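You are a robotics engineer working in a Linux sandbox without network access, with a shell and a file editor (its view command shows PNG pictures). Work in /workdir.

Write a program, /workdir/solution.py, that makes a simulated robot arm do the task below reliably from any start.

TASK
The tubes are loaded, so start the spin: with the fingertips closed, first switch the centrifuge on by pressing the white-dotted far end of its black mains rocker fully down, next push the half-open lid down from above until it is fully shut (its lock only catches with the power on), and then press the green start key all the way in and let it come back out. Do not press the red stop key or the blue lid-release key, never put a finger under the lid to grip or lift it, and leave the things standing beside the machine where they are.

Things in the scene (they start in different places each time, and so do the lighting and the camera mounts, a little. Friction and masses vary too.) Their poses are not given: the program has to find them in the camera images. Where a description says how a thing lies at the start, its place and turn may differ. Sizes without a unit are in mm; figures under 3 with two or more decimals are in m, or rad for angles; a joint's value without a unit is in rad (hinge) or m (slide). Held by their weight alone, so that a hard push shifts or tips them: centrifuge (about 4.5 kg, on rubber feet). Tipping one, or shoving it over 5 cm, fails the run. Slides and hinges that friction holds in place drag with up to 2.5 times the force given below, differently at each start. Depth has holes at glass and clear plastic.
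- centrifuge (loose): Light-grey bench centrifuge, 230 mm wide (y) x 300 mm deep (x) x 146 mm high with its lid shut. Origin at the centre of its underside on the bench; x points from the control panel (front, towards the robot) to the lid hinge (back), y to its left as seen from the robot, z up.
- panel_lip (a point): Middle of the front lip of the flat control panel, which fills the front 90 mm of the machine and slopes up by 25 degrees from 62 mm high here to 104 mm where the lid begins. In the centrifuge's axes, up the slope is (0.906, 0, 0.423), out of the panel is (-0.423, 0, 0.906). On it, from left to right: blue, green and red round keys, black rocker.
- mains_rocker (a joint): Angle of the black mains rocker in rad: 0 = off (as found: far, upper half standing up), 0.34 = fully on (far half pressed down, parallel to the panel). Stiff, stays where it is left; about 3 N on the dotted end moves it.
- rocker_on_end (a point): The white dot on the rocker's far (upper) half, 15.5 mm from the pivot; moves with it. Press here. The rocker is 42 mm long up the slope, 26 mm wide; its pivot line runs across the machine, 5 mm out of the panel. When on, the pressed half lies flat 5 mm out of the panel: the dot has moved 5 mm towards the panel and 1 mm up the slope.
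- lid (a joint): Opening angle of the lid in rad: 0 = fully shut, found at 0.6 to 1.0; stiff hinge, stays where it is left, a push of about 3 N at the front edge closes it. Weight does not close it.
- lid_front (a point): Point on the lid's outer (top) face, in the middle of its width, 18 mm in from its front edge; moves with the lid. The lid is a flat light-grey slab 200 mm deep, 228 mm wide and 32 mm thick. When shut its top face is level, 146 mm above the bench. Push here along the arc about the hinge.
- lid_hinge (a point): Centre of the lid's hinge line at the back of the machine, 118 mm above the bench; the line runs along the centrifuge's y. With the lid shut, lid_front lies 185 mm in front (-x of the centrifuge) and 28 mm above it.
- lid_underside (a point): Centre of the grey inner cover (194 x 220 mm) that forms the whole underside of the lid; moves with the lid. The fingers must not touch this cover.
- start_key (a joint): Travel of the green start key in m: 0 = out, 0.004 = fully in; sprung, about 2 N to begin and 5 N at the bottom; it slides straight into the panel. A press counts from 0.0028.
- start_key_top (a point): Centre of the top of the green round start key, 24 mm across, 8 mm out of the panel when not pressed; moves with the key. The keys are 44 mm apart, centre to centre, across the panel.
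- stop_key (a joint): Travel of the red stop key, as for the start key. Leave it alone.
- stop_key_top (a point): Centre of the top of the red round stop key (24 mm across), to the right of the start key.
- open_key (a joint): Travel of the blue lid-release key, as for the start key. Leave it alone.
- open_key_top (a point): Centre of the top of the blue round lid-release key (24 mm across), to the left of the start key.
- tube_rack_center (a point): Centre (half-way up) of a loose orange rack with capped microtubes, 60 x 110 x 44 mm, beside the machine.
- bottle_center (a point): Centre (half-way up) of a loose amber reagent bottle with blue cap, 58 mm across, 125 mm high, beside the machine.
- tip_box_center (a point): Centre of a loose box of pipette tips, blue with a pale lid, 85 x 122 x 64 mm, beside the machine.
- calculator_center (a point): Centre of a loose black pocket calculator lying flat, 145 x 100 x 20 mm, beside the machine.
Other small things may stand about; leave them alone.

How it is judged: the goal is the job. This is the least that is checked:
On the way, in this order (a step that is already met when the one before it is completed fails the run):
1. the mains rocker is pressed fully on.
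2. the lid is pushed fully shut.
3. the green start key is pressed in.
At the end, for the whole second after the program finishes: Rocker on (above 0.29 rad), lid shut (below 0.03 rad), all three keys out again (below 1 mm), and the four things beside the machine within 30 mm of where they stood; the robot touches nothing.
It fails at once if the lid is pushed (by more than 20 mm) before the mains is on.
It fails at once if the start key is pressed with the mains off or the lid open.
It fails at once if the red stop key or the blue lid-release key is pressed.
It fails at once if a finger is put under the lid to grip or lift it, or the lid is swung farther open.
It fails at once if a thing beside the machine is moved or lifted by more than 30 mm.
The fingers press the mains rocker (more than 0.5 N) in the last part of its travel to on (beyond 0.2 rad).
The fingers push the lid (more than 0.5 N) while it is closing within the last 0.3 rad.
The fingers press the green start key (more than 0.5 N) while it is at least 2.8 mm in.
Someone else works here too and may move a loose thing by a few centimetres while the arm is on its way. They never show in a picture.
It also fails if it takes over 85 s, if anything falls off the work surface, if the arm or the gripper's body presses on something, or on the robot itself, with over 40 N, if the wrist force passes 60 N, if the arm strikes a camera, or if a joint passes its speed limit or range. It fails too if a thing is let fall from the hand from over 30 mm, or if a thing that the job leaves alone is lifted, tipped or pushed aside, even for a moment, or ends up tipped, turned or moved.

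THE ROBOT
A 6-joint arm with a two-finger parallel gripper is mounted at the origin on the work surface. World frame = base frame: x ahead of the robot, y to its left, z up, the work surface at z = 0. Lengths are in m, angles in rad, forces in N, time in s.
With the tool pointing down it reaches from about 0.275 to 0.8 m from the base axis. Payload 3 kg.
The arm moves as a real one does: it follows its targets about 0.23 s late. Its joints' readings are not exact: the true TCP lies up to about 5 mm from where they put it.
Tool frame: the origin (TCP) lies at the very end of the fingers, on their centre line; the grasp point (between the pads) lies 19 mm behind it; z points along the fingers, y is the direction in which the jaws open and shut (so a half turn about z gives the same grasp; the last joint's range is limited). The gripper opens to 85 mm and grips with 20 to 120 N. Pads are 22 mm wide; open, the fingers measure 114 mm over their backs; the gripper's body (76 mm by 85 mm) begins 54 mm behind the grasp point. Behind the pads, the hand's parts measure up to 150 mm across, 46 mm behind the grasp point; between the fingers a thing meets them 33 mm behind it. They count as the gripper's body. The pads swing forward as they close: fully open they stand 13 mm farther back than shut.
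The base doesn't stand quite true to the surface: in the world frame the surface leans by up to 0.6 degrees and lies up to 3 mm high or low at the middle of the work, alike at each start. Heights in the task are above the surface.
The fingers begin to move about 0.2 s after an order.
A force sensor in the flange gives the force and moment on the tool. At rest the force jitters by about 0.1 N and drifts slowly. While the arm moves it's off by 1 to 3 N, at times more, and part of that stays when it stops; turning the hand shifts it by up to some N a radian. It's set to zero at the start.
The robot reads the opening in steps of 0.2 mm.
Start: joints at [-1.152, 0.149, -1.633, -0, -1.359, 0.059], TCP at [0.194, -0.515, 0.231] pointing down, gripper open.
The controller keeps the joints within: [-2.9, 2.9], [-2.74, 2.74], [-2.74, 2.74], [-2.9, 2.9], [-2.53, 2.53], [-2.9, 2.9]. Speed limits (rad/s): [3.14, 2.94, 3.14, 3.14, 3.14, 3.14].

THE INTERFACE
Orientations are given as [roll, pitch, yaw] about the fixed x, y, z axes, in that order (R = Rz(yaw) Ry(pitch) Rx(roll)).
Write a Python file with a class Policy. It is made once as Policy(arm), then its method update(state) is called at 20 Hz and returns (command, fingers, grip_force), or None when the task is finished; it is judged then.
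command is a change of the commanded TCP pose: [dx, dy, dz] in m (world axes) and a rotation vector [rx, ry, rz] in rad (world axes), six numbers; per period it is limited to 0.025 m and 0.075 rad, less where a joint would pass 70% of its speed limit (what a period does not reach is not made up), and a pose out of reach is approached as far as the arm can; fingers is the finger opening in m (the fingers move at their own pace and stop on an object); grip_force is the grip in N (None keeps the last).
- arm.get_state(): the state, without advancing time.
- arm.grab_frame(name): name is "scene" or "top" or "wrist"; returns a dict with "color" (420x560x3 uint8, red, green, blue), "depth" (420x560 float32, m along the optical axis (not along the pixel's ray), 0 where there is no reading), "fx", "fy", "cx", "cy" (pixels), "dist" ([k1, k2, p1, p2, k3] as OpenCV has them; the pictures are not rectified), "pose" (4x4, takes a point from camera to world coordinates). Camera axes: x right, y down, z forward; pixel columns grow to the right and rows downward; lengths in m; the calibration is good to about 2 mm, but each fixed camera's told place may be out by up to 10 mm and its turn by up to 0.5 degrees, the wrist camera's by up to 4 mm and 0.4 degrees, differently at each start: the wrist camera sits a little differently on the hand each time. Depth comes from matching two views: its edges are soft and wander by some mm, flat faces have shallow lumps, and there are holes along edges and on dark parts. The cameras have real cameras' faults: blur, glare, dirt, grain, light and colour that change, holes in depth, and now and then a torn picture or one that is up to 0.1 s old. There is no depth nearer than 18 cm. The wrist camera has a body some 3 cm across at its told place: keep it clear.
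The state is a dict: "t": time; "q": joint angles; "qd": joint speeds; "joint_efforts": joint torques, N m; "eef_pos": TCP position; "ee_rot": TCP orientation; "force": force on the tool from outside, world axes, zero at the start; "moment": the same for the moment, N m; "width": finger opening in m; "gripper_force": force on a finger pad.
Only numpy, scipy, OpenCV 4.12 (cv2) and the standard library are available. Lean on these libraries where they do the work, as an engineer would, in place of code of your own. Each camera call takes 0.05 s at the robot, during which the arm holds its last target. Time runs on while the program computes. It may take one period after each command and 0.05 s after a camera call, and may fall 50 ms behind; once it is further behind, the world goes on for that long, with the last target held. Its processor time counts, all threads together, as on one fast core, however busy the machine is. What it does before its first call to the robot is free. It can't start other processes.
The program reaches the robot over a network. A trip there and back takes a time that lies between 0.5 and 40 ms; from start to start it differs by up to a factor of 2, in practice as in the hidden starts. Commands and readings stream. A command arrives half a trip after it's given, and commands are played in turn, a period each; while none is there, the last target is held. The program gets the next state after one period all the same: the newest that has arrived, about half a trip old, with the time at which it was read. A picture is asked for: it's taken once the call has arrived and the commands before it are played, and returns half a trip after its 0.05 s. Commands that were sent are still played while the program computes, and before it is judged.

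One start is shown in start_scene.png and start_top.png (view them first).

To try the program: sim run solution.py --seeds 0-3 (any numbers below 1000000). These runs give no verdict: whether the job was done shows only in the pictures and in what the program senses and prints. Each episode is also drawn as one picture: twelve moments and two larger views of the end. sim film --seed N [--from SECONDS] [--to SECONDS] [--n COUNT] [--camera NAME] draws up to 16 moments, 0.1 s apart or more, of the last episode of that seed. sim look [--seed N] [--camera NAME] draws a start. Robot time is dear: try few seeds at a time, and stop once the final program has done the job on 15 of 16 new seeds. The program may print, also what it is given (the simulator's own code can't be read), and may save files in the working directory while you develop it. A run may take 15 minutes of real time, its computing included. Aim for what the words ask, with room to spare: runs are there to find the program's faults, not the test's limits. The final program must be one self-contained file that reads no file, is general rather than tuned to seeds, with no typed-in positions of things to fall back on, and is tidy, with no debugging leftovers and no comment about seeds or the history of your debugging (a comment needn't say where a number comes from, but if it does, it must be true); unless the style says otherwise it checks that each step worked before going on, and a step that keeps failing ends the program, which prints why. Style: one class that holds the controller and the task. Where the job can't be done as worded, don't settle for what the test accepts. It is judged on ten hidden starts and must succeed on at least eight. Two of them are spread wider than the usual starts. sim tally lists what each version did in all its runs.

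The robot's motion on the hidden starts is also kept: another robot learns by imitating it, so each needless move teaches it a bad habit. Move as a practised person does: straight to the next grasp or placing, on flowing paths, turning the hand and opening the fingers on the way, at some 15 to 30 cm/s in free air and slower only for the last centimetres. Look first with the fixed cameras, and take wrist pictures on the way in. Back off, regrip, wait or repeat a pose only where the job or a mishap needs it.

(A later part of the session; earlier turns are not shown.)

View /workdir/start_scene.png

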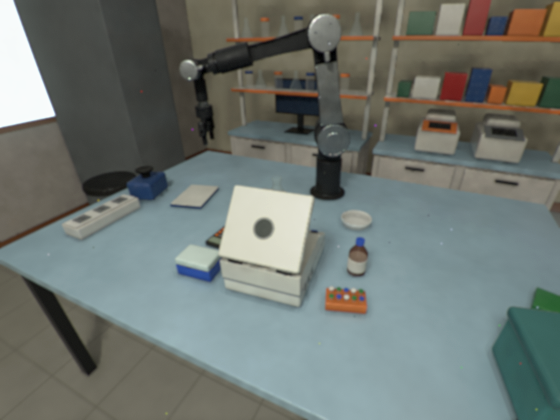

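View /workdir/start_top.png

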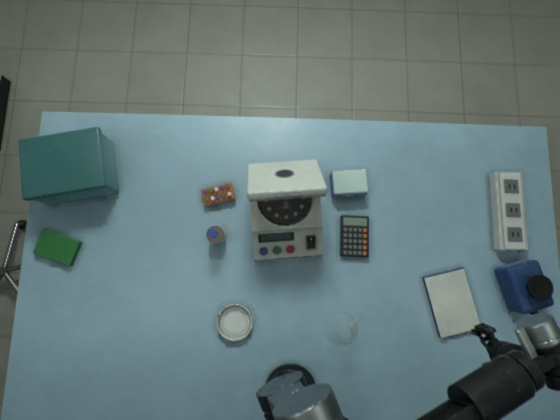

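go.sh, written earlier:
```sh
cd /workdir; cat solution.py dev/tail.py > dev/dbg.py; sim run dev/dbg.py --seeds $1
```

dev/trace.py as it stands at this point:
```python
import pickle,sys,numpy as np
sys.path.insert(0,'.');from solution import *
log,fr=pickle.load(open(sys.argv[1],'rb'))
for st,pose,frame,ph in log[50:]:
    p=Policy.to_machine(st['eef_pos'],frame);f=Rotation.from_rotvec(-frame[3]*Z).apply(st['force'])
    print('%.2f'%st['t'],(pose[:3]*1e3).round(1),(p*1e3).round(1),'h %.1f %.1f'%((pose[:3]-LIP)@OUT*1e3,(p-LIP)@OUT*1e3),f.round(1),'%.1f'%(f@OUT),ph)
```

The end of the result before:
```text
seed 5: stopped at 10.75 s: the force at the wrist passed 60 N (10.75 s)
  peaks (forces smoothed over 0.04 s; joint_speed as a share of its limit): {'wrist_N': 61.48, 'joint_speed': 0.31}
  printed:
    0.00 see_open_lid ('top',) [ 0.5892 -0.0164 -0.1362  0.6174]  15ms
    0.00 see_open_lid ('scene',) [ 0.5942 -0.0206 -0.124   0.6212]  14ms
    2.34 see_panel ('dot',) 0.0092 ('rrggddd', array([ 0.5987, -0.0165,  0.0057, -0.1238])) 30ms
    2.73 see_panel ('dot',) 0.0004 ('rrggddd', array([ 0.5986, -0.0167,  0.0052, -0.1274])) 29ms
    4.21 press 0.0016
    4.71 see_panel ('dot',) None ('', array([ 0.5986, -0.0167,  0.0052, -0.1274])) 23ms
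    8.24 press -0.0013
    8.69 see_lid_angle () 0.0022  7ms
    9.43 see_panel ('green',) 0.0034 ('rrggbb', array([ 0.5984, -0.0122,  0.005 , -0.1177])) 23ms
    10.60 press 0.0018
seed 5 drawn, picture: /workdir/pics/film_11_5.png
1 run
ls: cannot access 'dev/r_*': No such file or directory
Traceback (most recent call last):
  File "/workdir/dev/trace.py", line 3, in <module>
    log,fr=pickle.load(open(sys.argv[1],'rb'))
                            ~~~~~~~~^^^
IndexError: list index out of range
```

```bash
cd /workdir; python3 - <<'E'
s=open('dev/tail.py').read()
s=s.replace('''s.phase))
''','''s.phase));s.fh=getattr(s,'fh',None) or open('/workdir/dev/l_%.4f.pkl'%s.log[0][2][3],'wb');_pk.dump(s.log[-1],s.fh);s.fh.flush()
''')
open('dev/tail.py','w').write(s)
s=open('dev/trace.py').read()
s=s.replace("log,fr=pickle.load(open(sys.argv[1],'rb'))","""fh=open(sys.argv[1],'rb');log=[]
try:
    while 1: log.append(pickle.load(fh))
except Exception: pass""")
open('dev/trace.py','w').write(s)
E
sed -i 's/^CREEP_SPEED = .*/CREEP_SPEED = 0.005/' solution.py
bash dev/go.sh 5-5; python3 dev/trace.py $(ls -t dev/l_*|head -1)
```

```text
seed 5: ran (15.66 s)
  peaks (forces smoothed over 0.04 s; joint_speed as a share of its limit): {'wrist_N': 25.3, 'joint_speed': 0.31}
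  printed:
    0.00 see_open_lid ('top',) [ 0.5892 -0.0164 -0.1362  0.6174]  14ms
    0.00 see_open_lid ('scene',) [ 0.5942 -0.0206 -0.124   0.6212]  10ms
    2.34 see_panel ('dot',) 0.0092 ('rrggddd', array([ 0.5987, -0.0165,  0.0057, -0.1238])) 25ms
    2.73 see_panel ('dot',) 0.0004 ('rrggddd', array([ 0.5986, -0.0167,  0.0052, -0.1274])) 22ms
    5.21 press 0.0019
    5.71 see_panel ('dot',) None ('', array([ 0.5986, -0.0167,  0.0052, -0.1274])) 28ms
    10.34 press -0.0013
    10.79 see_lid_angle () 0.0042  7ms
    11.53 see_panel ('green',) 0.0023 ('rrggbb', array([ 0.6002, -0.0135,  0.0059, -0.1169])) 22ms
    13.25 press 0.0022
    Done: mains on, lid shut, start key pressed and released.
    /workdir/dev/r_-0.1301.pkl
seed 5 drawn, picture: /workdir/pics/film_12_5.png
1 run
2.73 [-109.   -76.   130.1] [-132.5  -79.9  172.5] h 44.4 92.8 [-3.1 -2.  -1.1] 0.3 
2.86 [-105.9  -76.   123.6] [-123.3  -77.4  151.5] h 37.2 69.9 [-3.2 -2.4 -1.8] -0.3 
2.91 [-102.6  -76.   116.6] [-121.3  -77.   145.5] h 29.4 63.5 [-2.6 -2.4 -1.8] -0.6 
2.96 [-100.  -76.  111.] [-119.3  -76.7  141. ] h 23.3 58.6 [-2.4 -1.9 -1.7] -0.6 
3.01 [-98.2 -76.  107. ] [-116.4  -76.7  137.5] h 18.9 54.2 [-3.  -3.  -1.6] -0.2 
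3.06 [-97.  -76.  104.5] [-112.8  -76.6  134. ] h 16.1 49.5 [-2.6 -2.6 -1.1] 0.2 
3.11 [-96.5 -76.  103.5] [-109.5  -76.4  129.4] h 15.0 44.0 [-3.5 -2.7 -0.8] 0.8 
3.16 [-96.4 -76.  103.3] [-106.9  -76.3  124.1] h 14.8 38.1 [-2.5 -3.8 -0.6] 0.5 press
3.21 [-96.3 -76.  103. ] [-104.8  -76.2  118.9] h 14.5 32.4 [-2.4 -2.6 -1.2] -0.0 press
3.26 [-96.2 -76.  102.8] [-102.9  -76.2  114.3] h 14.2 27.5 [-4.3 -2.2 -1. ] 0.9 press
3.31 [-96.1 -76.  102.6] [-101.3  -76.2  110.7] h 14.0 23.6 [-3.1 -2.6 -1.1] 0.3 press
3.36 [-96.  -76.  102.4] [-99.9 -76.3 108.2] h 13.7 20.7 [-3.  -2.3 -1.6] -0.2 press
3.41 [-95.9 -76.  102.1] [-98.9 -76.3 106.5] h 13.5 18.7 [-3.7 -2.6 -2.1] -0.3 press
3.46 [-95.8 -76.  101.9] [-98.  -76.2 105.5] h 13.2 17.4 [-3.4 -2.8 -2.1] -0.5 press
3.51 [-95.7 -76.  101.7] [-97.3 -76.2 104.8] h 13.0 16.5 [-3.  -2.4 -2.2] -0.8 press
3.56 [-95.6 -76.  101.4] [-96.8 -76.2 104.3] h 12.7 15.9 [-3.  -2.7 -1.8] -0.3 press
3.61 [-95.5 -76.  101.2] [-96.5 -76.2 103.9] h 12.5 15.4 [-3.3 -2.6 -1.4] 0.1 press
3.66 [-95.4 -76.  101. ] [-96.2 -76.2 103.6] h 12.2 14.9 [-3.5 -2.7 -1.9] -0.2 press
3.71 [-95.3 -76.  100.8] [-96.  -76.2 103.2] h 12.0 14.5 [-2.9 -2.6 -1.4] -0.0 press
3.76 [-95.1 -76.  100.5] [-95.8 -76.2 102.9] h 11.7 14.1 [-3.7 -2.9 -1.2] 0.5 press
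3.81 [-95.  -76.  100.3] [-95.6 -76.2 102.6] h 11.5 13.8 [-6.2 -2.8  2.6] 5.0 press
3.86 [-94.9 -76.  100.1] [-95.5 -76.2 102.4] h 11.2 13.6 [-6.2 -3.2  2.9] 5.3 press
3.91 [-94.8 -76.   99.9] [-95.3 -76.2 102.2] h 11.0 13.4 [-6.3 -2.9  3. ] 5.3 press
3.96 [-94.7 -76.   99.6] [-95.1 -76.2 102. ] h 10.7 13.1 [-6.4 -3.   3.4] 5.8 press
4.01 [-94.6 -76.   99.4] [-94.9 -76.2 101.8] h 10.5 12.8 [-5.5 -3.3  3.6] 5.6 press
4.06 [-94.5 -76.   99.2] [-94.7 -76.2 101.6] h 10.2 12.5 [-5.3 -3.   4.1] 6.0 press
4.11 [-94.4 -76.   99. ] [-94.6 -76.2 101.3] h 10.0 12.2 [-5.  -3.   4.4] 6.1 press
4.16 [-94.3 -76.   98.7] [-94.4 -76.2 101.1] h 9.7 12.0 [-4.9 -3.2  3.6] 5.3 press
4.21 [-94.2 -76.   98.5] [-94.2 -76.2 100.9] h 9.5 11.7 [-4.6 -3.3  4. ] 5.6 press
4.26 [-94.1 -76.   98.3] [-94.1 -76.2 100.7] h 9.2 11.5 [-4.7 -2.7  4. ] 5.7 press
4.31 [-94. -76.  98.] [-93.9 -76.2 100.5] h 9.0 11.2 [-5.  -3.5  4.1] 5.9 press
4.36 [-93.9 -76.   97.8] [-93.8 -76.2 100.4] h 8.7 11.0 [-4.7 -3.2  4.6] 6.2 press
4.41 [-93.8 -76.   97.6] [-93.7 -76.2 100.1] h 8.5 10.8 [-4.2 -2.9  4.7] 6.0 press
4.46 [-93.7 -76.   97.4] [-93.5 -76.1  99.9] h 8.2 10.5 [-4.4 -2.6  4.7] 6.1 press
4.51 [-93.6 -76.   97.1] [-93.4 -76.2  99.7] h 8.0 10.3 [-4.5 -2.9  4.6] 6.0 press
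4.56 [-93.5 -76.   96.9] [-93.2 -76.1  99.6] h 7.7 10.0 [-4.  -3.3  4.5] 5.7 press
4.61 [-93.4 -76.   96.7] [-93.1 -76.1  99.4] h 7.5 9.8 [-3.9 -3.6  4.5] 5.7 press
4.66 [-93.2 -76.   96.5] [-93.  -76.1  99.1] h 7.2 9.6 [-3.5 -3.4  5. ] 6.0 press
4.71 [-93.1 -76.   96.2] [-92.8 -76.1  98.9] h 7.0 9.3 [-3.6 -3.6  4.9] 6.0 press
4.76 [-93. -76.  96.] [-92.7 -76.1  98.8] h 6.7 9.1 [-3.3 -3.5  4.5] 5.5 press
4.81 [-92.9 -76.   95.8] [-92.6 -76.1  98.5] h 6.5 8.8 [-3.6 -3.6  4.3] 5.5 press
4.86 [-92.8 -76.   95.6] [-92.4 -76.1  98.3] h 6.2 8.6 [-3.3 -3.5  4.7] 5.6 press
4.91 [-92.7 -76.   95.3] [-92.3 -76.1  98.1] h 6.0 8.3 [-3.8 -3.9  4.1] 5.3 press
4.96 [-92.6 -76.   95.1] [-92.2 -76.1  97.9] h 5.7 8.1 [-3.8 -3.8  4.4] 5.6 press
5.01 [-92.5 -76.   94.9] [-92.1 -76.1  97.7] h 5.5 7.9 [-3.7 -3.9  5.1] 6.2 press
5.06 [-92.4 -76.   94.7] [-92.  -76.1  97.5] h 5.2 7.6 [-3.6 -3.3  5. ] 6.1 press
5.11 [-92.3 -76.   94.4] [-91.8 -76.1  97.3] h 5.0 7.4 [-3.5 -3.5  4.8] 5.8 press
5.16 [-92.2 -76.   94.2] [-91.7 -76.1  97.1] h 4.7 7.1 [-3.4 -3.9  5.1] 6.0 press
5.21 [-92.5 -76.   94.8] [-91.6 -76.1  96.9] h 5.4 6.9 [-7.1 -3.8 10.2] 12.2 
5.26 [-93.3 -76.   96.7] [-91.5 -76.1  96.8] h 7.5 6.8 [-9.2 -3.7 12.8] 15.5 
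5.31 [-94.8 -76.   99.7] [-91.5 -76.1  96.7] h 10.9 6.7 [-11.3  -3.9  15.3] 18.7 
5.36 [-96.8 -76.  104. ] [-91.4 -76.1  96.7] h 15.6 6.7 [-13.2  -3.3  17. ] 21.0 
5.41 [-99.4 -76.  109.6] [-91.4 -76.1  96.7] h 21.7 6.7 [-12.9  -3.4  16.8] 20.7 
5.46 [-102.5  -76.   116.3] [-91.4 -76.1  96.7] h 29.2 6.7 [-13.1  -3.3  16.7] 20.7 
5.51 [-106.3  -76.   124.3] [-91.5 -76.1  96.9] h 38.0 6.9 [-9.1 -3.7  5.6] 8.9 
5.56 [-110.5  -76.   133.4] [-91.9 -76.2  98.4] h 48.0 8.5 [-1.9 -2.5 -2.3] -1.3 
5.61 [-114.4  -76.   141.7] [-93.2 -76.3 101.6] h 57.2 11.9 [-2.8 -2.5 -3.6] -2.1 
5.66 [-117.7  -76.   148.8] [-95.1 -76.5 106.9] h 65.0 17.5 [-3.4 -2.7 -3.2] -1.5 
5.71 [-118.5  -73.1  156.4] [-97.2 -76.8 113.7] h 72.2 24.5 [-2.3 -3.1 -1. ] 0.1 
5.84 [-119.   -69.6  165.4] [-104.6  -76.9  133.3] h 80.7 45.5 [-3.1 -2.5 -0.6] 0.8 
5.89 [-119.1  -65.4  175.8] [-107.   -76.9  139.7] h 90.1 52.2 [-3.  -2.7 -1.5] -0.1 
5.94 [-118.5  -60.7  187.6] [-109.3  -76.5  144.4] h 100.5 57.5 [-3.2 -2.2 -1.5] -0.0 
5.99 [-116.6  -55.4  200.2] [-113.1  -75.6  147. ] h 111.2 61.4 [-3.  -2.9 -1.7] -0.3 
6.04 [-113.6  -49.9  212.7] [-116.5  -73.8  150.5] h 121.2 66.0 [-2.  -3.4 -3.2] -2.0 
6.09 [-109.2  -44.5  224.8] [-118.1  -71.1  156.7] h 130.3 72.3 [-3.6 -2.7 -2.9] -1.1 
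6.14 [-103.5  -39.1  236.3] [-118.2  -67.6  165.3] h 138.3 80.2 [-3.1 -2.2 -2.9] -1.3 
6.19 [-96.3 -33.8 247. ] [-117.1  -63.8  176.7] h 145.0 90.0 [-3.3 -3.5 -2.5] -0.8 
6.24 [-87.7 -28.7 256.8] [-114.9  -59.6  189.7] h 150.2 100.9 [-3.7 -2.2 -2. ] -0.3 
6.29 [-77.8 -23.8 265.4] [-112.   -54.9  202.5] h 153.8 111.3 [-3.8 -2.7 -1.9] -0.1 
6.34 [-66.7 -19.3 272.8] [-108.4  -50.   214.7] h 155.8 120.8 [-2.7 -2.6 -1.3] -0.1 
6.39 [-54.7 -15.3 278.7] [-103.7  -45.   226.3] h 156.1 129.4 [-3.8 -1.9 -1.7] 0.0 
6.44 [-41.9 -11.7 283.2] [-97.9 -39.9 237.4] h 154.7 136.9 [-2.1 -2.1 -1.5] -0.5 
6.49 [-28.4  -8.7 286.1] [-90.9 -35.  247.8] h 151.7 143.4 [-2.6 -2.7 -1.3] -0.1 
6.54 [-14.7  -6.1 287.4] [-82.6 -30.2 257.4] h 147.1 148.6 [-2.4 -2.9 -1.5] -0.4 
6.59 [ -1.9  -4.2 287.3] [-73.2 -25.8 265.9] h 141.6 152.4 [-3.  -1.8 -0.5] 0.8 
6.64 [  9.4  -2.7 286. ] [-62.7 -21.7 273.4] h 135.6 154.7 [-2.1 -2.   0. ] 1.0 
6.69 [ 19.   -1.7 283.6] [-51.3 -17.9 279.4] h 129.4 155.4 [-3.3 -1.8  0.2] 1.6 
6.74 [ 26.7  -1.  280.4] [-39.2 -14.7 284.1] h 123.3 154.4 [-3.2 -3.2  0.4] 1.7 
6.79 [ 32.4  -0.5 276.5] [-27.  -11.9 287.1] h 117.3 152.0 [-2.5 -2.9 -0.9] 0.2 
6.84 [ 3.550e+01 -2.000e-01  2.721e+02] [-15.   -9.5 288.6] h 112.0 148.3 [-1.7 -2.7 -1.3] -0.5 
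6.89 [ 3.620e+01 -1.000e-01  2.677e+02] [ -3.7  -7.6 288.7] h 107.7 143.6 [-2.2 -1.9 -0.7] 0.3 
6.94 [ 34.5  -0.  262.9] [  6.4  -6.  287.4] h 104.1 138.2 [-1.8 -1.5 -1. ] -0.2 
6.99 [ 30.9  -0.  258.5] [ 15.   -4.6 285.1] h 101.6 132.5 [-1.6 -1.8 -1. ] -0.2 
7.04 [ 27.6   0.  255.7] [ 21.6  -3.5 281.9] h 100.5 126.8 [-1.  -1.9 -0.1] 0.3 
7.09 [ 24.6   0.  252.7] [ 25.5  -2.9 277.8] h 99.0 121.4 [-1.6 -2.9  0.1] 0.8 
7.14 [ 20.7   0.  248.8] [ 27.1  -2.6 273.2] h 97.1 116.5 [-1.9 -3.  -0.8] 0.1 
7.19 [ 16.9   0.  244.7] [ 28.9  -1.8 270. ] h 95.1 112.9 [-1.8 -2.1 -0.1] 0.7 
7.24 [ 13.2   0.  240.6] [ 30.4  -1.  268.2] h 92.9 110.6 [-2.1 -2.4  0.3] 1.2 
7.29 [  9.7   0.  236.3] [ 29.9  -0.9 264.2] h 90.5 107.2 [-1.6 -2.5  0.2] 0.9 
7.34 [  6.2   0.  231.9] [ 27.4  -1.2 257.8] h 88.0 102.5 [-1.9 -2.6 -0. ] 0.8 
7.39 [  2.9   0.  227.4] [ 23.8  -1.5 251.5] h 85.3 98.3 [-0.9 -3.8 -1.5] -1.0 
7.44 [-2.000e-01  0.000e+00  2.228e+02] [ 20.1  -1.5 246.4] h 82.5 95.2 [-2.3 -2.8 -0.4] 0.6 
7.49 [ -3.2   0.  218.2] [ 16.7  -1.3 242.6] h 79.5 93.2 [-0.1 -3.3  3.3] 3.1 
7.54 [ -6.1   0.  213.4] [ 13.8  -1.2 239.5] h 76.4 91.6 [-0.4 -5.5  3.2] 3.1 
7.59 [ -8.8   0.  208.6] [ 10.8  -1.1 236.1] h 73.2 89.9 [ 0.3 -6.4  2.7] 2.3 
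7.64 [-11.4   0.  203.6] [  7.6  -1.  232.2] h 69.8 87.6 [-0.4 -5.4  3.2] 3.0 
7.69 [-13.9   0.  198.6] [  4.2  -1.  227.8] h 66.3 85.1 [-2.2 -6.2  4.1] 4.7 
7.74 [-16.1   0.  193.6] [  0.9  -0.9 223.2] h 62.7 82.3 [-2.6 -5.3  4.3] 5.0 
7.79 [-18.3   0.  188.4] [ -2.3  -0.8 218.5] h 58.9 79.4 [-3.  -5.6  5.2] 6.0 
7.84 [-20.2   0.  183.2] [ -5.2  -0.6 213.7] h 55.0 76.3 [-2.4 -6.6  4.1] 4.7 
7.89 [-22.1   0.  178. ] [ -8.   -0.3 208.8] h 51.0 73.0 [-2.5 -5.7  4.5] 5.1 
7.94 [-23.7   0.  172.7] [-1.070e+01 -1.000e-01  2.038e+02] h 46.9 69.6 [-1.8 -5.7  3.7] 4.1 
7.99 [-25.2   0.  167.3] [-1.320e+01  1.000e-01  1.988e+02] h 42.7 66.2 [-2.2 -6.3  3.6] 4.2 
8.04 [-26.5   0.  162.1] [-15.5   0.3 193.7] h 38.5 62.6 [-2.3 -5.2  4. ] 4.6 
8.09 [-27.4   0.  158.1] [-17.7   0.5 188.6] h 35.3 58.8 [-2.3 -5.5  4.1] 4.7 
8.14 [-27.9   0.  155.7] [-19.7   0.7 183.4] h 33.3 54.9 [-2.3 -5.9  3.3] 4.0 
8.19 [-28.1   0.  154.6] [-21.5   0.7 178.2] h 32.4 51.0 [-3.2 -4.7  3.5] 4.5 
8.24 [-28.1   0.  154.3] [-23.2   0.6 173.3] h 32.2 47.2 [-3.6 -3.2  2.8] 4.1 press
8.29 [-28.1   0.  154.1] [-24.5   0.6 168.9] h 31.9 43.9 [-2.9 -3.2  2.6] 3.6 press
8.34 [-28.1   0.  153.8] [-25.5   0.6 165.5] h 31.7 41.2 [-3.1 -2.8  3. ] 4.0 press
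8.39 [-28.1   0.  153.6] [-26.2   0.6 162.9] h 31.5 39.1 [-2.1 -2.6  2. ] 2.7 press
8.44 [-28.1   0.  153.3] [-26.6   0.6 161.2] h 31.3 37.7 [-2.9 -2.   2.3] 3.3 press
8.49 [-28.1   0.  153.1] [-26.8   0.6 160. ] h 31.0 36.7 [-2.6 -1.5  2.2] 3.1 press
8.54 [-28.1   0.  152.8] [-27.    0.5 159.2] h 30.8 36.1 [-3.3 -0.8  2.8] 4.0 press
8.59 [-28.1   0.  152.6] [-27.1   0.5 158.6] h 30.6 35.6 [-3.6 -0.6  3. ] 4.3 press
8.64 [-28.1   0.  152.3] [-27.2   0.5 158.1] h 30.4 35.2 [-3.6 -0.7  2.9] 4.2 press
8.69 [-28.1   0.  152.1] [-27.3   0.4 157.5] h 30.1 34.7 [-3.8 -0.8  2.9] 4.3 press
8.74 [-28.1   0.  151.8] [-27.5   0.4 156.6] h 29.9 33.9 [-4.2 -0.1  2.9] 4.4 press
8.79 [-28.1   0.  151.6] [-27.6   0.3 155.6] h 29.7 33.1 [-4.2 -0.3  3.2] 4.7 press
8.84 [-28.1   0.  151.3] [-27.7   0.3 154.7] h 29.4 32.4 [-3.9 -0.3  3.2] 4.6 press
8.89 [-28.1   0.  151.1] [-27.8   0.2 154. ] h 29.2 31.8 [-3.7 -0.5  3.1] 4.4 press
8.94 [-28.1   0.  150.8] [-27.9   0.2 153.5] h 29.0 31.3 [-4.4 -0.1  2.8] 4.4 press
8.99 [-28.1   0.  150.6] [-28.    0.2 153. ] h 28.8 30.9 [-4.4 -0.1  3. ] 4.6 press
9.04 [-28.1   0.  150.3] [-2.800e+01  1.000e-01  1.526e+02] h 28.5 30.6 [-4.3 -0.2  2.7] 4.3 press
9.09 [-28.1   0.  150.1] [-28.    0.2 152.3] h 28.3 30.3 [-4.4  0.   3. ] 4.5 press
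9.14 [-28.1   0.  149.8] [-2.81e+01  1.00e-01  1.52e+02] h 28.1 30.0 [-4.1 -0.2  3.2] 4.6 press
9.19 [-28.1   0.  149.6] [-2.810e+01  1.000e-01  1.517e+02] h 27.9 29.8 [-4.   0.1  3.5] 4.9 press
9.24 [-28.1   0.  149.3] [-2.820e+01  1.000e-01  1.514e+02] h 27.6 29.5 [-4.5  0.1  3.9] 5.4 press
9.29 [-28.1   0.  149.1] [-2.820e+01  1.000e-01  1.511e+02] h 27.4 29.3 [-4.5 -0.1  3.4] 4.9 press
9.34 [-28.1   0.  148.8] [-2.820e+01  1.000e-01  1.508e+02] h 27.2 29.0 [-4.7 -0.5  3.6] 5.3 press
9.39 [-28.1   0.  148.6] [-2.820e+01  1.000e-01  1.505e+02] h 27.0 28.8 [-4.9 -0.8  3.7] 5.4 press
9.44 [-28.1   0.  148.3] [-2.820e+01  1.000e-01  1.503e+02] h 26.7 28.6 [-4.9 -0.5  3.5] 5.3 press
9.49 [-28.1   0.  148.1] [-2.810e+01 -1.000e-01  1.501e+02] h 26.5 28.3 [-4.4 -0.4  3.8] 5.3 press
9.54 [-28.1   0.  147.8] [-2.800e+01 -1.000e-01  1.499e+02] h 26.3 28.1 [-4.7 -1.1  3.3] 5.0 press
9.59 [-28.1   0.  147.6] [-28.   -0.2 149.7] h 26.0 27.9 [-4.7 -1.   3.6] 5.3 press
9.64 [-28.1   0.  147.3] [-28.   -0.2 149.4] h 25.8 27.7 [-4.6 -0.7  3.5] 5.2 press
9.69 [-28.1   0.  147.1] [-28.1  -0.2 149.1] h 25.6 27.4 [-4.7 -0.4  3.3] 5.0 press
9.74 [-28.1   0.  146.8] [-28.1  -0.2 148.9] h 25.4 27.2 [-4.8 -0.5  3.3] 5.0 press
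9.79 [-28.1   0.  146.6] [-28.1  -0.2 148.6] h 25.1 27.0 [-4.6 -0.6  3.2] 4.8 press
9.84 [-28.1   0.  146.3] [-28.1  -0.2 148.3] h 24.9 26.8 [-5.5 -0.5  3.1] 5.2 press
9.89 [-28.1   0.  146.1] [-28.1  -0.2 148.1] h 24.7 26.5 [-5.8 -0.5  3.4] 5.6 press
9.94 [-28.1   0.  145.8] [-28.1  -0.2 147.9] h 24.5 26.3 [-5.1 -1.3  2.8] 4.7 press
9.99 [-28.1   0.  145.6] [-28.1  -0.2 147.6] h 24.2 26.1 [-5.1 -1.4  3. ] 4.9 press
10.04 [-28.1   0.  145.3] [-28.1  -0.2 147.3] h 24.0 25.8 [-4.8 -1.3  3.2] 4.9 press
10.09 [-28.1   0.  145.1] [-2.810e+01 -1.000e-01  1.472e+02] h 23.8 25.7 [-6.6 -1.2  6.1] 8.3 press
10.14 [-28.1   0.  144.8] [-2.810e+01 -1.000e-01  1.471e+02] h 23.6 25.6 [-6.9 -1.3  7.1] 9.3 press
10.19 [-28.1   0.  144.6] [-2.810e+01 -1.000e-01  1.471e+02] h 23.3 25.6 [-7.7 -1.3  8.8] 11.2 press
10.24 [-28.1   0.  144.3] [-2.80e+01 -1.00e-01  1.47e+02] h 23.1 25.5 [-9.  -1.2 10.7] 13.6 press
10.29 [-28.1   0.  144.1] [-2.80e+01 -1.00e-01  1.47e+02] h 22.9 25.4 [-9.7 -1.4 12.5] 15.4 press
10.34 [-28.1   0.  144.8] [-2.800e+01 -1.000e-01  1.469e+02] h 23.5 25.4 [-10.2  -1.4  14.6] 17.6 
10.39 [-2.84e+01  1.00e-01  1.47e+02] [-2.800e+01 -1.000e-01  1.469e+02] h 25.6 25.3 [-11.2  -1.4  16.4] 19.6 
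10.44 [-29.3   0.3 150.5] [-2.800e+01 -1.000e-01  1.468e+02] h 29.2 25.3 [-12.1  -1.2  17.9] 21.4 
10.49 [-31.8   0.9 154.8] [-2.800e+01 -1.000e-01  1.468e+02] h 34.2 25.3 [-12.6  -1.1  18.1] 21.7 
10.54 [-36.5   2.1 159.2] [-2.800e+01 -1.000e-01  1.468e+02] h 40.1 25.3 [-12.4  -1.   18.4] 21.9 
10.59 [-43.2   3.8 163. ] [-2.800e+01 -1.000e-01  1.468e+02] h 46.3 25.2 [-12.5  -1.2  17.9] 21.5 
10.64 [-51.7   5.9 165.9] [-2.810e+01 -1.000e-01  1.468e+02] h 52.6 25.3 [-8.4 -0.7 17.7] 19.6 
10.69 [-60.5   8.1 167.9] [-28.8  -0.2 147.3] h 58.2 26.1 [ 1.8 -1.7  2.1] 1.1 
10.74 [-68.1  10.  169.1] [-31.5  -0.3 148.2] h 62.4 28.0 [-1.1 -2.1 -0.8] -0.3 
10.79 [-75.9  12.1 169. ] [-3.610e+01  1.000e-01  1.498e+02] h 65.6 31.5 [-1.  -2.1 -1.3] -0.8 
10.93 [-85.1  14.5 168.6] [-51.5   3.6 157.3] h 69.2 44.8 [-3.3 -2.1 -1. ] 0.5 
10.97 [-95.6  17.4 167.8] [-57.    5.  159.9] h 73.0 49.4 [-2.5 -1.7 -0.5] 0.6 
11.03 [-107.5   20.7  166.3] [-61.7   6.3 161.8] h 76.6 53.1 [-2.3 -2.1  0.2] 1.1 
11.07 [-119.2   24.1  163.8] [-66.6   7.8 162.9] h 79.2 56.2 [-1.2 -1.9 -0.6] -0.0 
11.12 [-129.2   27.2  160.3] [-72.6   9.4 163.2] h 80.3 59.0 [-1.3 -2.7 -1.5] -0.8 
11.18 [-137.3   29.8  155.8] [-80.2  11.4 163.1] h 79.7 62.1 [-1.6 -2.3 -1.3] -0.5 
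11.22 [-143.    32.   150.5] [-89.1  13.8 162.5] h 77.3 65.3 [-1.2 -3.  -1.5] -0.9 
11.28 [-146.5   33.6  144.6] [-98.8  16.4 161.4] h 73.3 68.5 [-2.  -1.5 -1.7] -0.7 
11.32 [-147.9   34.9  137.8] [-108.7   19.2  159.8] h 67.8 71.2 [-2.3 -2.7 -0.9] 0.2 
11.38 [-147.3   35.6  130.2] [-118.    21.9  157.5] h 60.7 73.1 [-3.6 -1.8 -1.1] 0.6 
11.43 [-145.5   35.9  123.9] [-126.1   24.5  154.4] h 54.2 73.6 [-3.9 -2.5 -0. ] 1.6 
11.47 [-143.5   36.   119.1] [-132.7   26.8  150.4] h 49.0 72.8 [-4.5 -2.  -0.6] 1.4 
11.53 [-141.4   36.   114.5] [-137.9   28.1  145.4] h 43.9 70.4 [-4.2 -1.8 -1.7] 0.2 
11.65 [-138.6   36.   108.6] [-143.3   31.1  131.7] h 37.4 60.3 [-2.3 -2.1 -1.2] -0.1 
11.70 [-135.4   36.   101.7] [-143.7   31.7  128.2] h 29.9 57.3 [-3.4 -1.8 -1.3] 0.2 
11.75 [-132.6   36.    95.8] [-143.4   32.3  125.4] h 23.3 54.7 [-4.6 -3.3 -1.9] 0.2 
11.80 [-130.5   36.    91.1] [-142.3   33.   122.5] h 18.1 51.5 [-4.2 -3.  -1. ] 0.8 
11.85 [-128.9   36.    87.6] [-140.6   33.8  118.8] h 14.3 47.5 [-3.3 -2.7 -0.5] 0.9 
11.90 [-127.9   36.    85.5] [-138.5   34.9  114.2] h 11.9 42.4 [-2.9 -2.9 -1.3] 0.1 
11.95 [-127.5   36.    84.6] [-136.5   36.1  108.9] h 11.0 36.8 [-3.4 -2.5 -1.6] -0.0 
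12.00 [-127.4   36.    84.4] [-134.9   37.2  103.3] h 10.7 31.1 [-2.6 -2.7 -1.4] -0.2 press
12.05 [-127.2   36.    84.2] [-133.6   38.1   98. ] h 10.5 25.7 [-3.1 -1.7 -1.6] -0.1 press
12.10 [-127.1   36.    84. ] [-132.6   38.2   93.4] h 10.2 21.1 [-2.7 -1.9 -1.4] -0.1 press
12.15 [-127.    36.    83.7] [-131.8   37.9   89.8] h 10.0 17.5 [-3.3 -2.6 -0.9] 0.5 press
12.20 [-126.9   36.    83.5] [-131.2   37.4   87.2] h 9.7 14.9 [-2.7 -2.1 -1.1] 0.1 press
12.25 [-126.8   36.    83.3] [-130.7   36.9   85.6] h 9.5 13.2 [-2.7 -2.5 -1.3] -0.1 press
12.30 [-126.7   36.    83.1] [-130.2   36.5   84.5] h 9.2 12.0 [-3.9 -2.4 -1.6] 0.2 press
12.35 [-126.6   36.    82.8] [-129.7   36.2   83.9] h 9.0 11.3 [-3.7 -2.3 -1.8] -0.1 press
12.40 [-126.5   36.    82.6] [-129.4   35.8   83.4] h 8.7 10.7 [-2.9 -2.7 -1.2] 0.1 press
12.45 [-126.4   36.    82.4] [-129.1   35.7   83. ] h 8.5 10.2 [-4.4 -0.8 -0.3] 1.6 press
12.50 [-126.3   36.    82.2] [-129.    35.7   82.6] h 8.2 9.8 [-4.8 -0.1  0.2] 2.2 press
12.55 [-126.2   36.    81.9] [-128.8   35.6   82.3] h 8.0 9.4 [-6.2 -0.4 -0.1] 2.5 press
12.60 [-126.1   36.    81.7] [-128.5   35.6   82.2] h 7.7 9.2 [-6.6 -1.   0.6] 3.3 press
12.65 [-126.    36.    81.5] [-128.3   35.5   82.1] h 7.5 9.0 [-6.8 -1.3  0.6] 3.4 press
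12.70 [-125.9   36.    81.2] [-127.8   35.3   82.1] h 7.2 8.9 [-7.4 -2.   0.3] 3.4 press
12.75 [-125.8   36.    81. ] [-127.4   35.3   82.1] h 7.0 8.7 [-8.  -2.1  0.3] 3.7 press
12.80 [-125.7   36.    80.8] [-127.1   35.3   82. ] h 6.7 8.4 [-8.  -2.4  0.8] 4.1 press
12.85 [-125.6   36.    80.6] [-127.    35.3   81.7] h 6.5 8.2 [-8.8 -2.2  0.6] 4.3 press
12.90 [-125.5   36.    80.3] [-126.9   35.3   81.5] h 6.2 7.9 [-9.1 -2.4  0.5] 4.3 press
12.95 [-125.3   36.    80.1] [-126.8   35.3   81.3] h 6.0 7.7 [-8.8 -2.7  0.6] 4.3 press
13.00 [-125.2   36.    79.9] [-126.7   35.3   81.1] h 5.7 7.4 [-8.5 -3.2  0.8] 4.3 press
13.05 [-125.1   36.    79.7] [-126.5   35.3   80.9] h 5.5 7.2 [-8.6 -2.9  1. ] 4.5 press
13.10 [-125.    36.    79.4] [-126.4   35.3   80.7] h 5.2 6.9 [-9.9 -1.4  0.5] 4.7 press
13.15 [-124.9   36.    79.2] [-126.3   35.3   80.4] h 5.0 6.7 [-9.9 -2.3  0.8] 4.9 press
13.20 [-124.8   36.    79. ] [-126.2   35.3   80.2] h 4.7 6.4 [-9.  -2.9  0.7] 4.4 press
13.25 [-125.1   36.    79.6] [-126.1   35.3   80. ] h 5.5 6.2 [-12.1  -3.7   5. ] 9.7 
13.30 [-126.    36.    81.5] [-126.1   35.3   79.9] h 7.6 6.1 [-16.2  -3.3  10.1] 16.0 
13.35 [-127.5   36.    84.7] [-126.    35.3   79.8] h 11.1 6.0 [-19.5  -3.2  13.8] 20.8 
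13.40 [-129.6   36.    89.2] [-126.    35.3   79.8] h 16.0 6.0 [-21.7  -3.5  15.5] 23.2 
13.45 [-132.2   36.    94.9] [-126.    35.3   79.8] h 22.3 6.0 [-21.8  -3.7  15.3] 23.1 
13.50 [-135.5   36.   101.9] [-126.    35.4   79.8] h 30.0 6.0 [-21.8  -3.8  15.5] 23.2 
13.55 [-139.2   36.   109.8] [-126.    35.3   80.2] h 38.8 6.3 [-12.4  -2.3  -0.5] 4.7 
13.60 [-142.4   36.   116.8] [-125.9   35.    82.2] h 46.5 8.2 [-7.5 -0.5 -0.2] 3.0 
13.65 [-145.1   36.   122.5] [-126.2   34.1   86. ] h 52.8 11.7 [-2.8 -2.3 -2.3] -0.9 
13.70 [-147.2   36.   127. ] [-127.5   32.9   91.3] h 57.7 17.0 [-2.8 -1.7 -3.1] -1.6 
13.75 [-148.7   36.   130.1] [-129.2   32.2   97.7] h 61.2 23.5 [-1.8 -3.1 -1.6] -0.7 
13.80 [-149.6   36.   132. ] [-131.1   32.   104.7] h 63.3 30.7 [-3.  -2.3 -1.9] -0.5 
13.85 [-149.9   36.   132.7] [-133.    32.1  111.6] h 64.0 37.8 [-3.1 -2.9 -1.2] 0.2 
13.90 [-149.9   36.   132.7] [-135.    32.2  117.9] h 64.0 44.3 [-2.9 -2.1 -1.5] -0.1 
13.95 [-149.9   36.   132.7] [-136.9   32.4  123.3] h 64.0 50.0 [-3.  -2.6 -1.2] 0.2 
14.00 [-149.9   36.   132.7] [-139.    32.8  127.5] h 64.0 54.7 [-2.5 -2.1 -0.3] 0.8 
14.05 [-149.9   36.   132.7] [-141.4   33.3  130. ] h 64.0 58.0 [-2.6 -3.  -1.8] -0.5 
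14.10 [-149.9   36.   132.7] [-143.6   33.7  131.5] h 64.0 60.2 [-3.9 -1.6 -1.5] 0.3 
14.15 [-149.9   36.   132.7] [-145.3   34.2  132.2] h 64.0 61.6 [-3.2 -2.6 -1.5] 0.0 
14.20 [-149.9   36.   132.7] [-146.5   34.6  132.6] h 64.0 62.5 [-2.8 -2.5 -1.8] -0.5
```

View /workdir/pics/film_12_5.png

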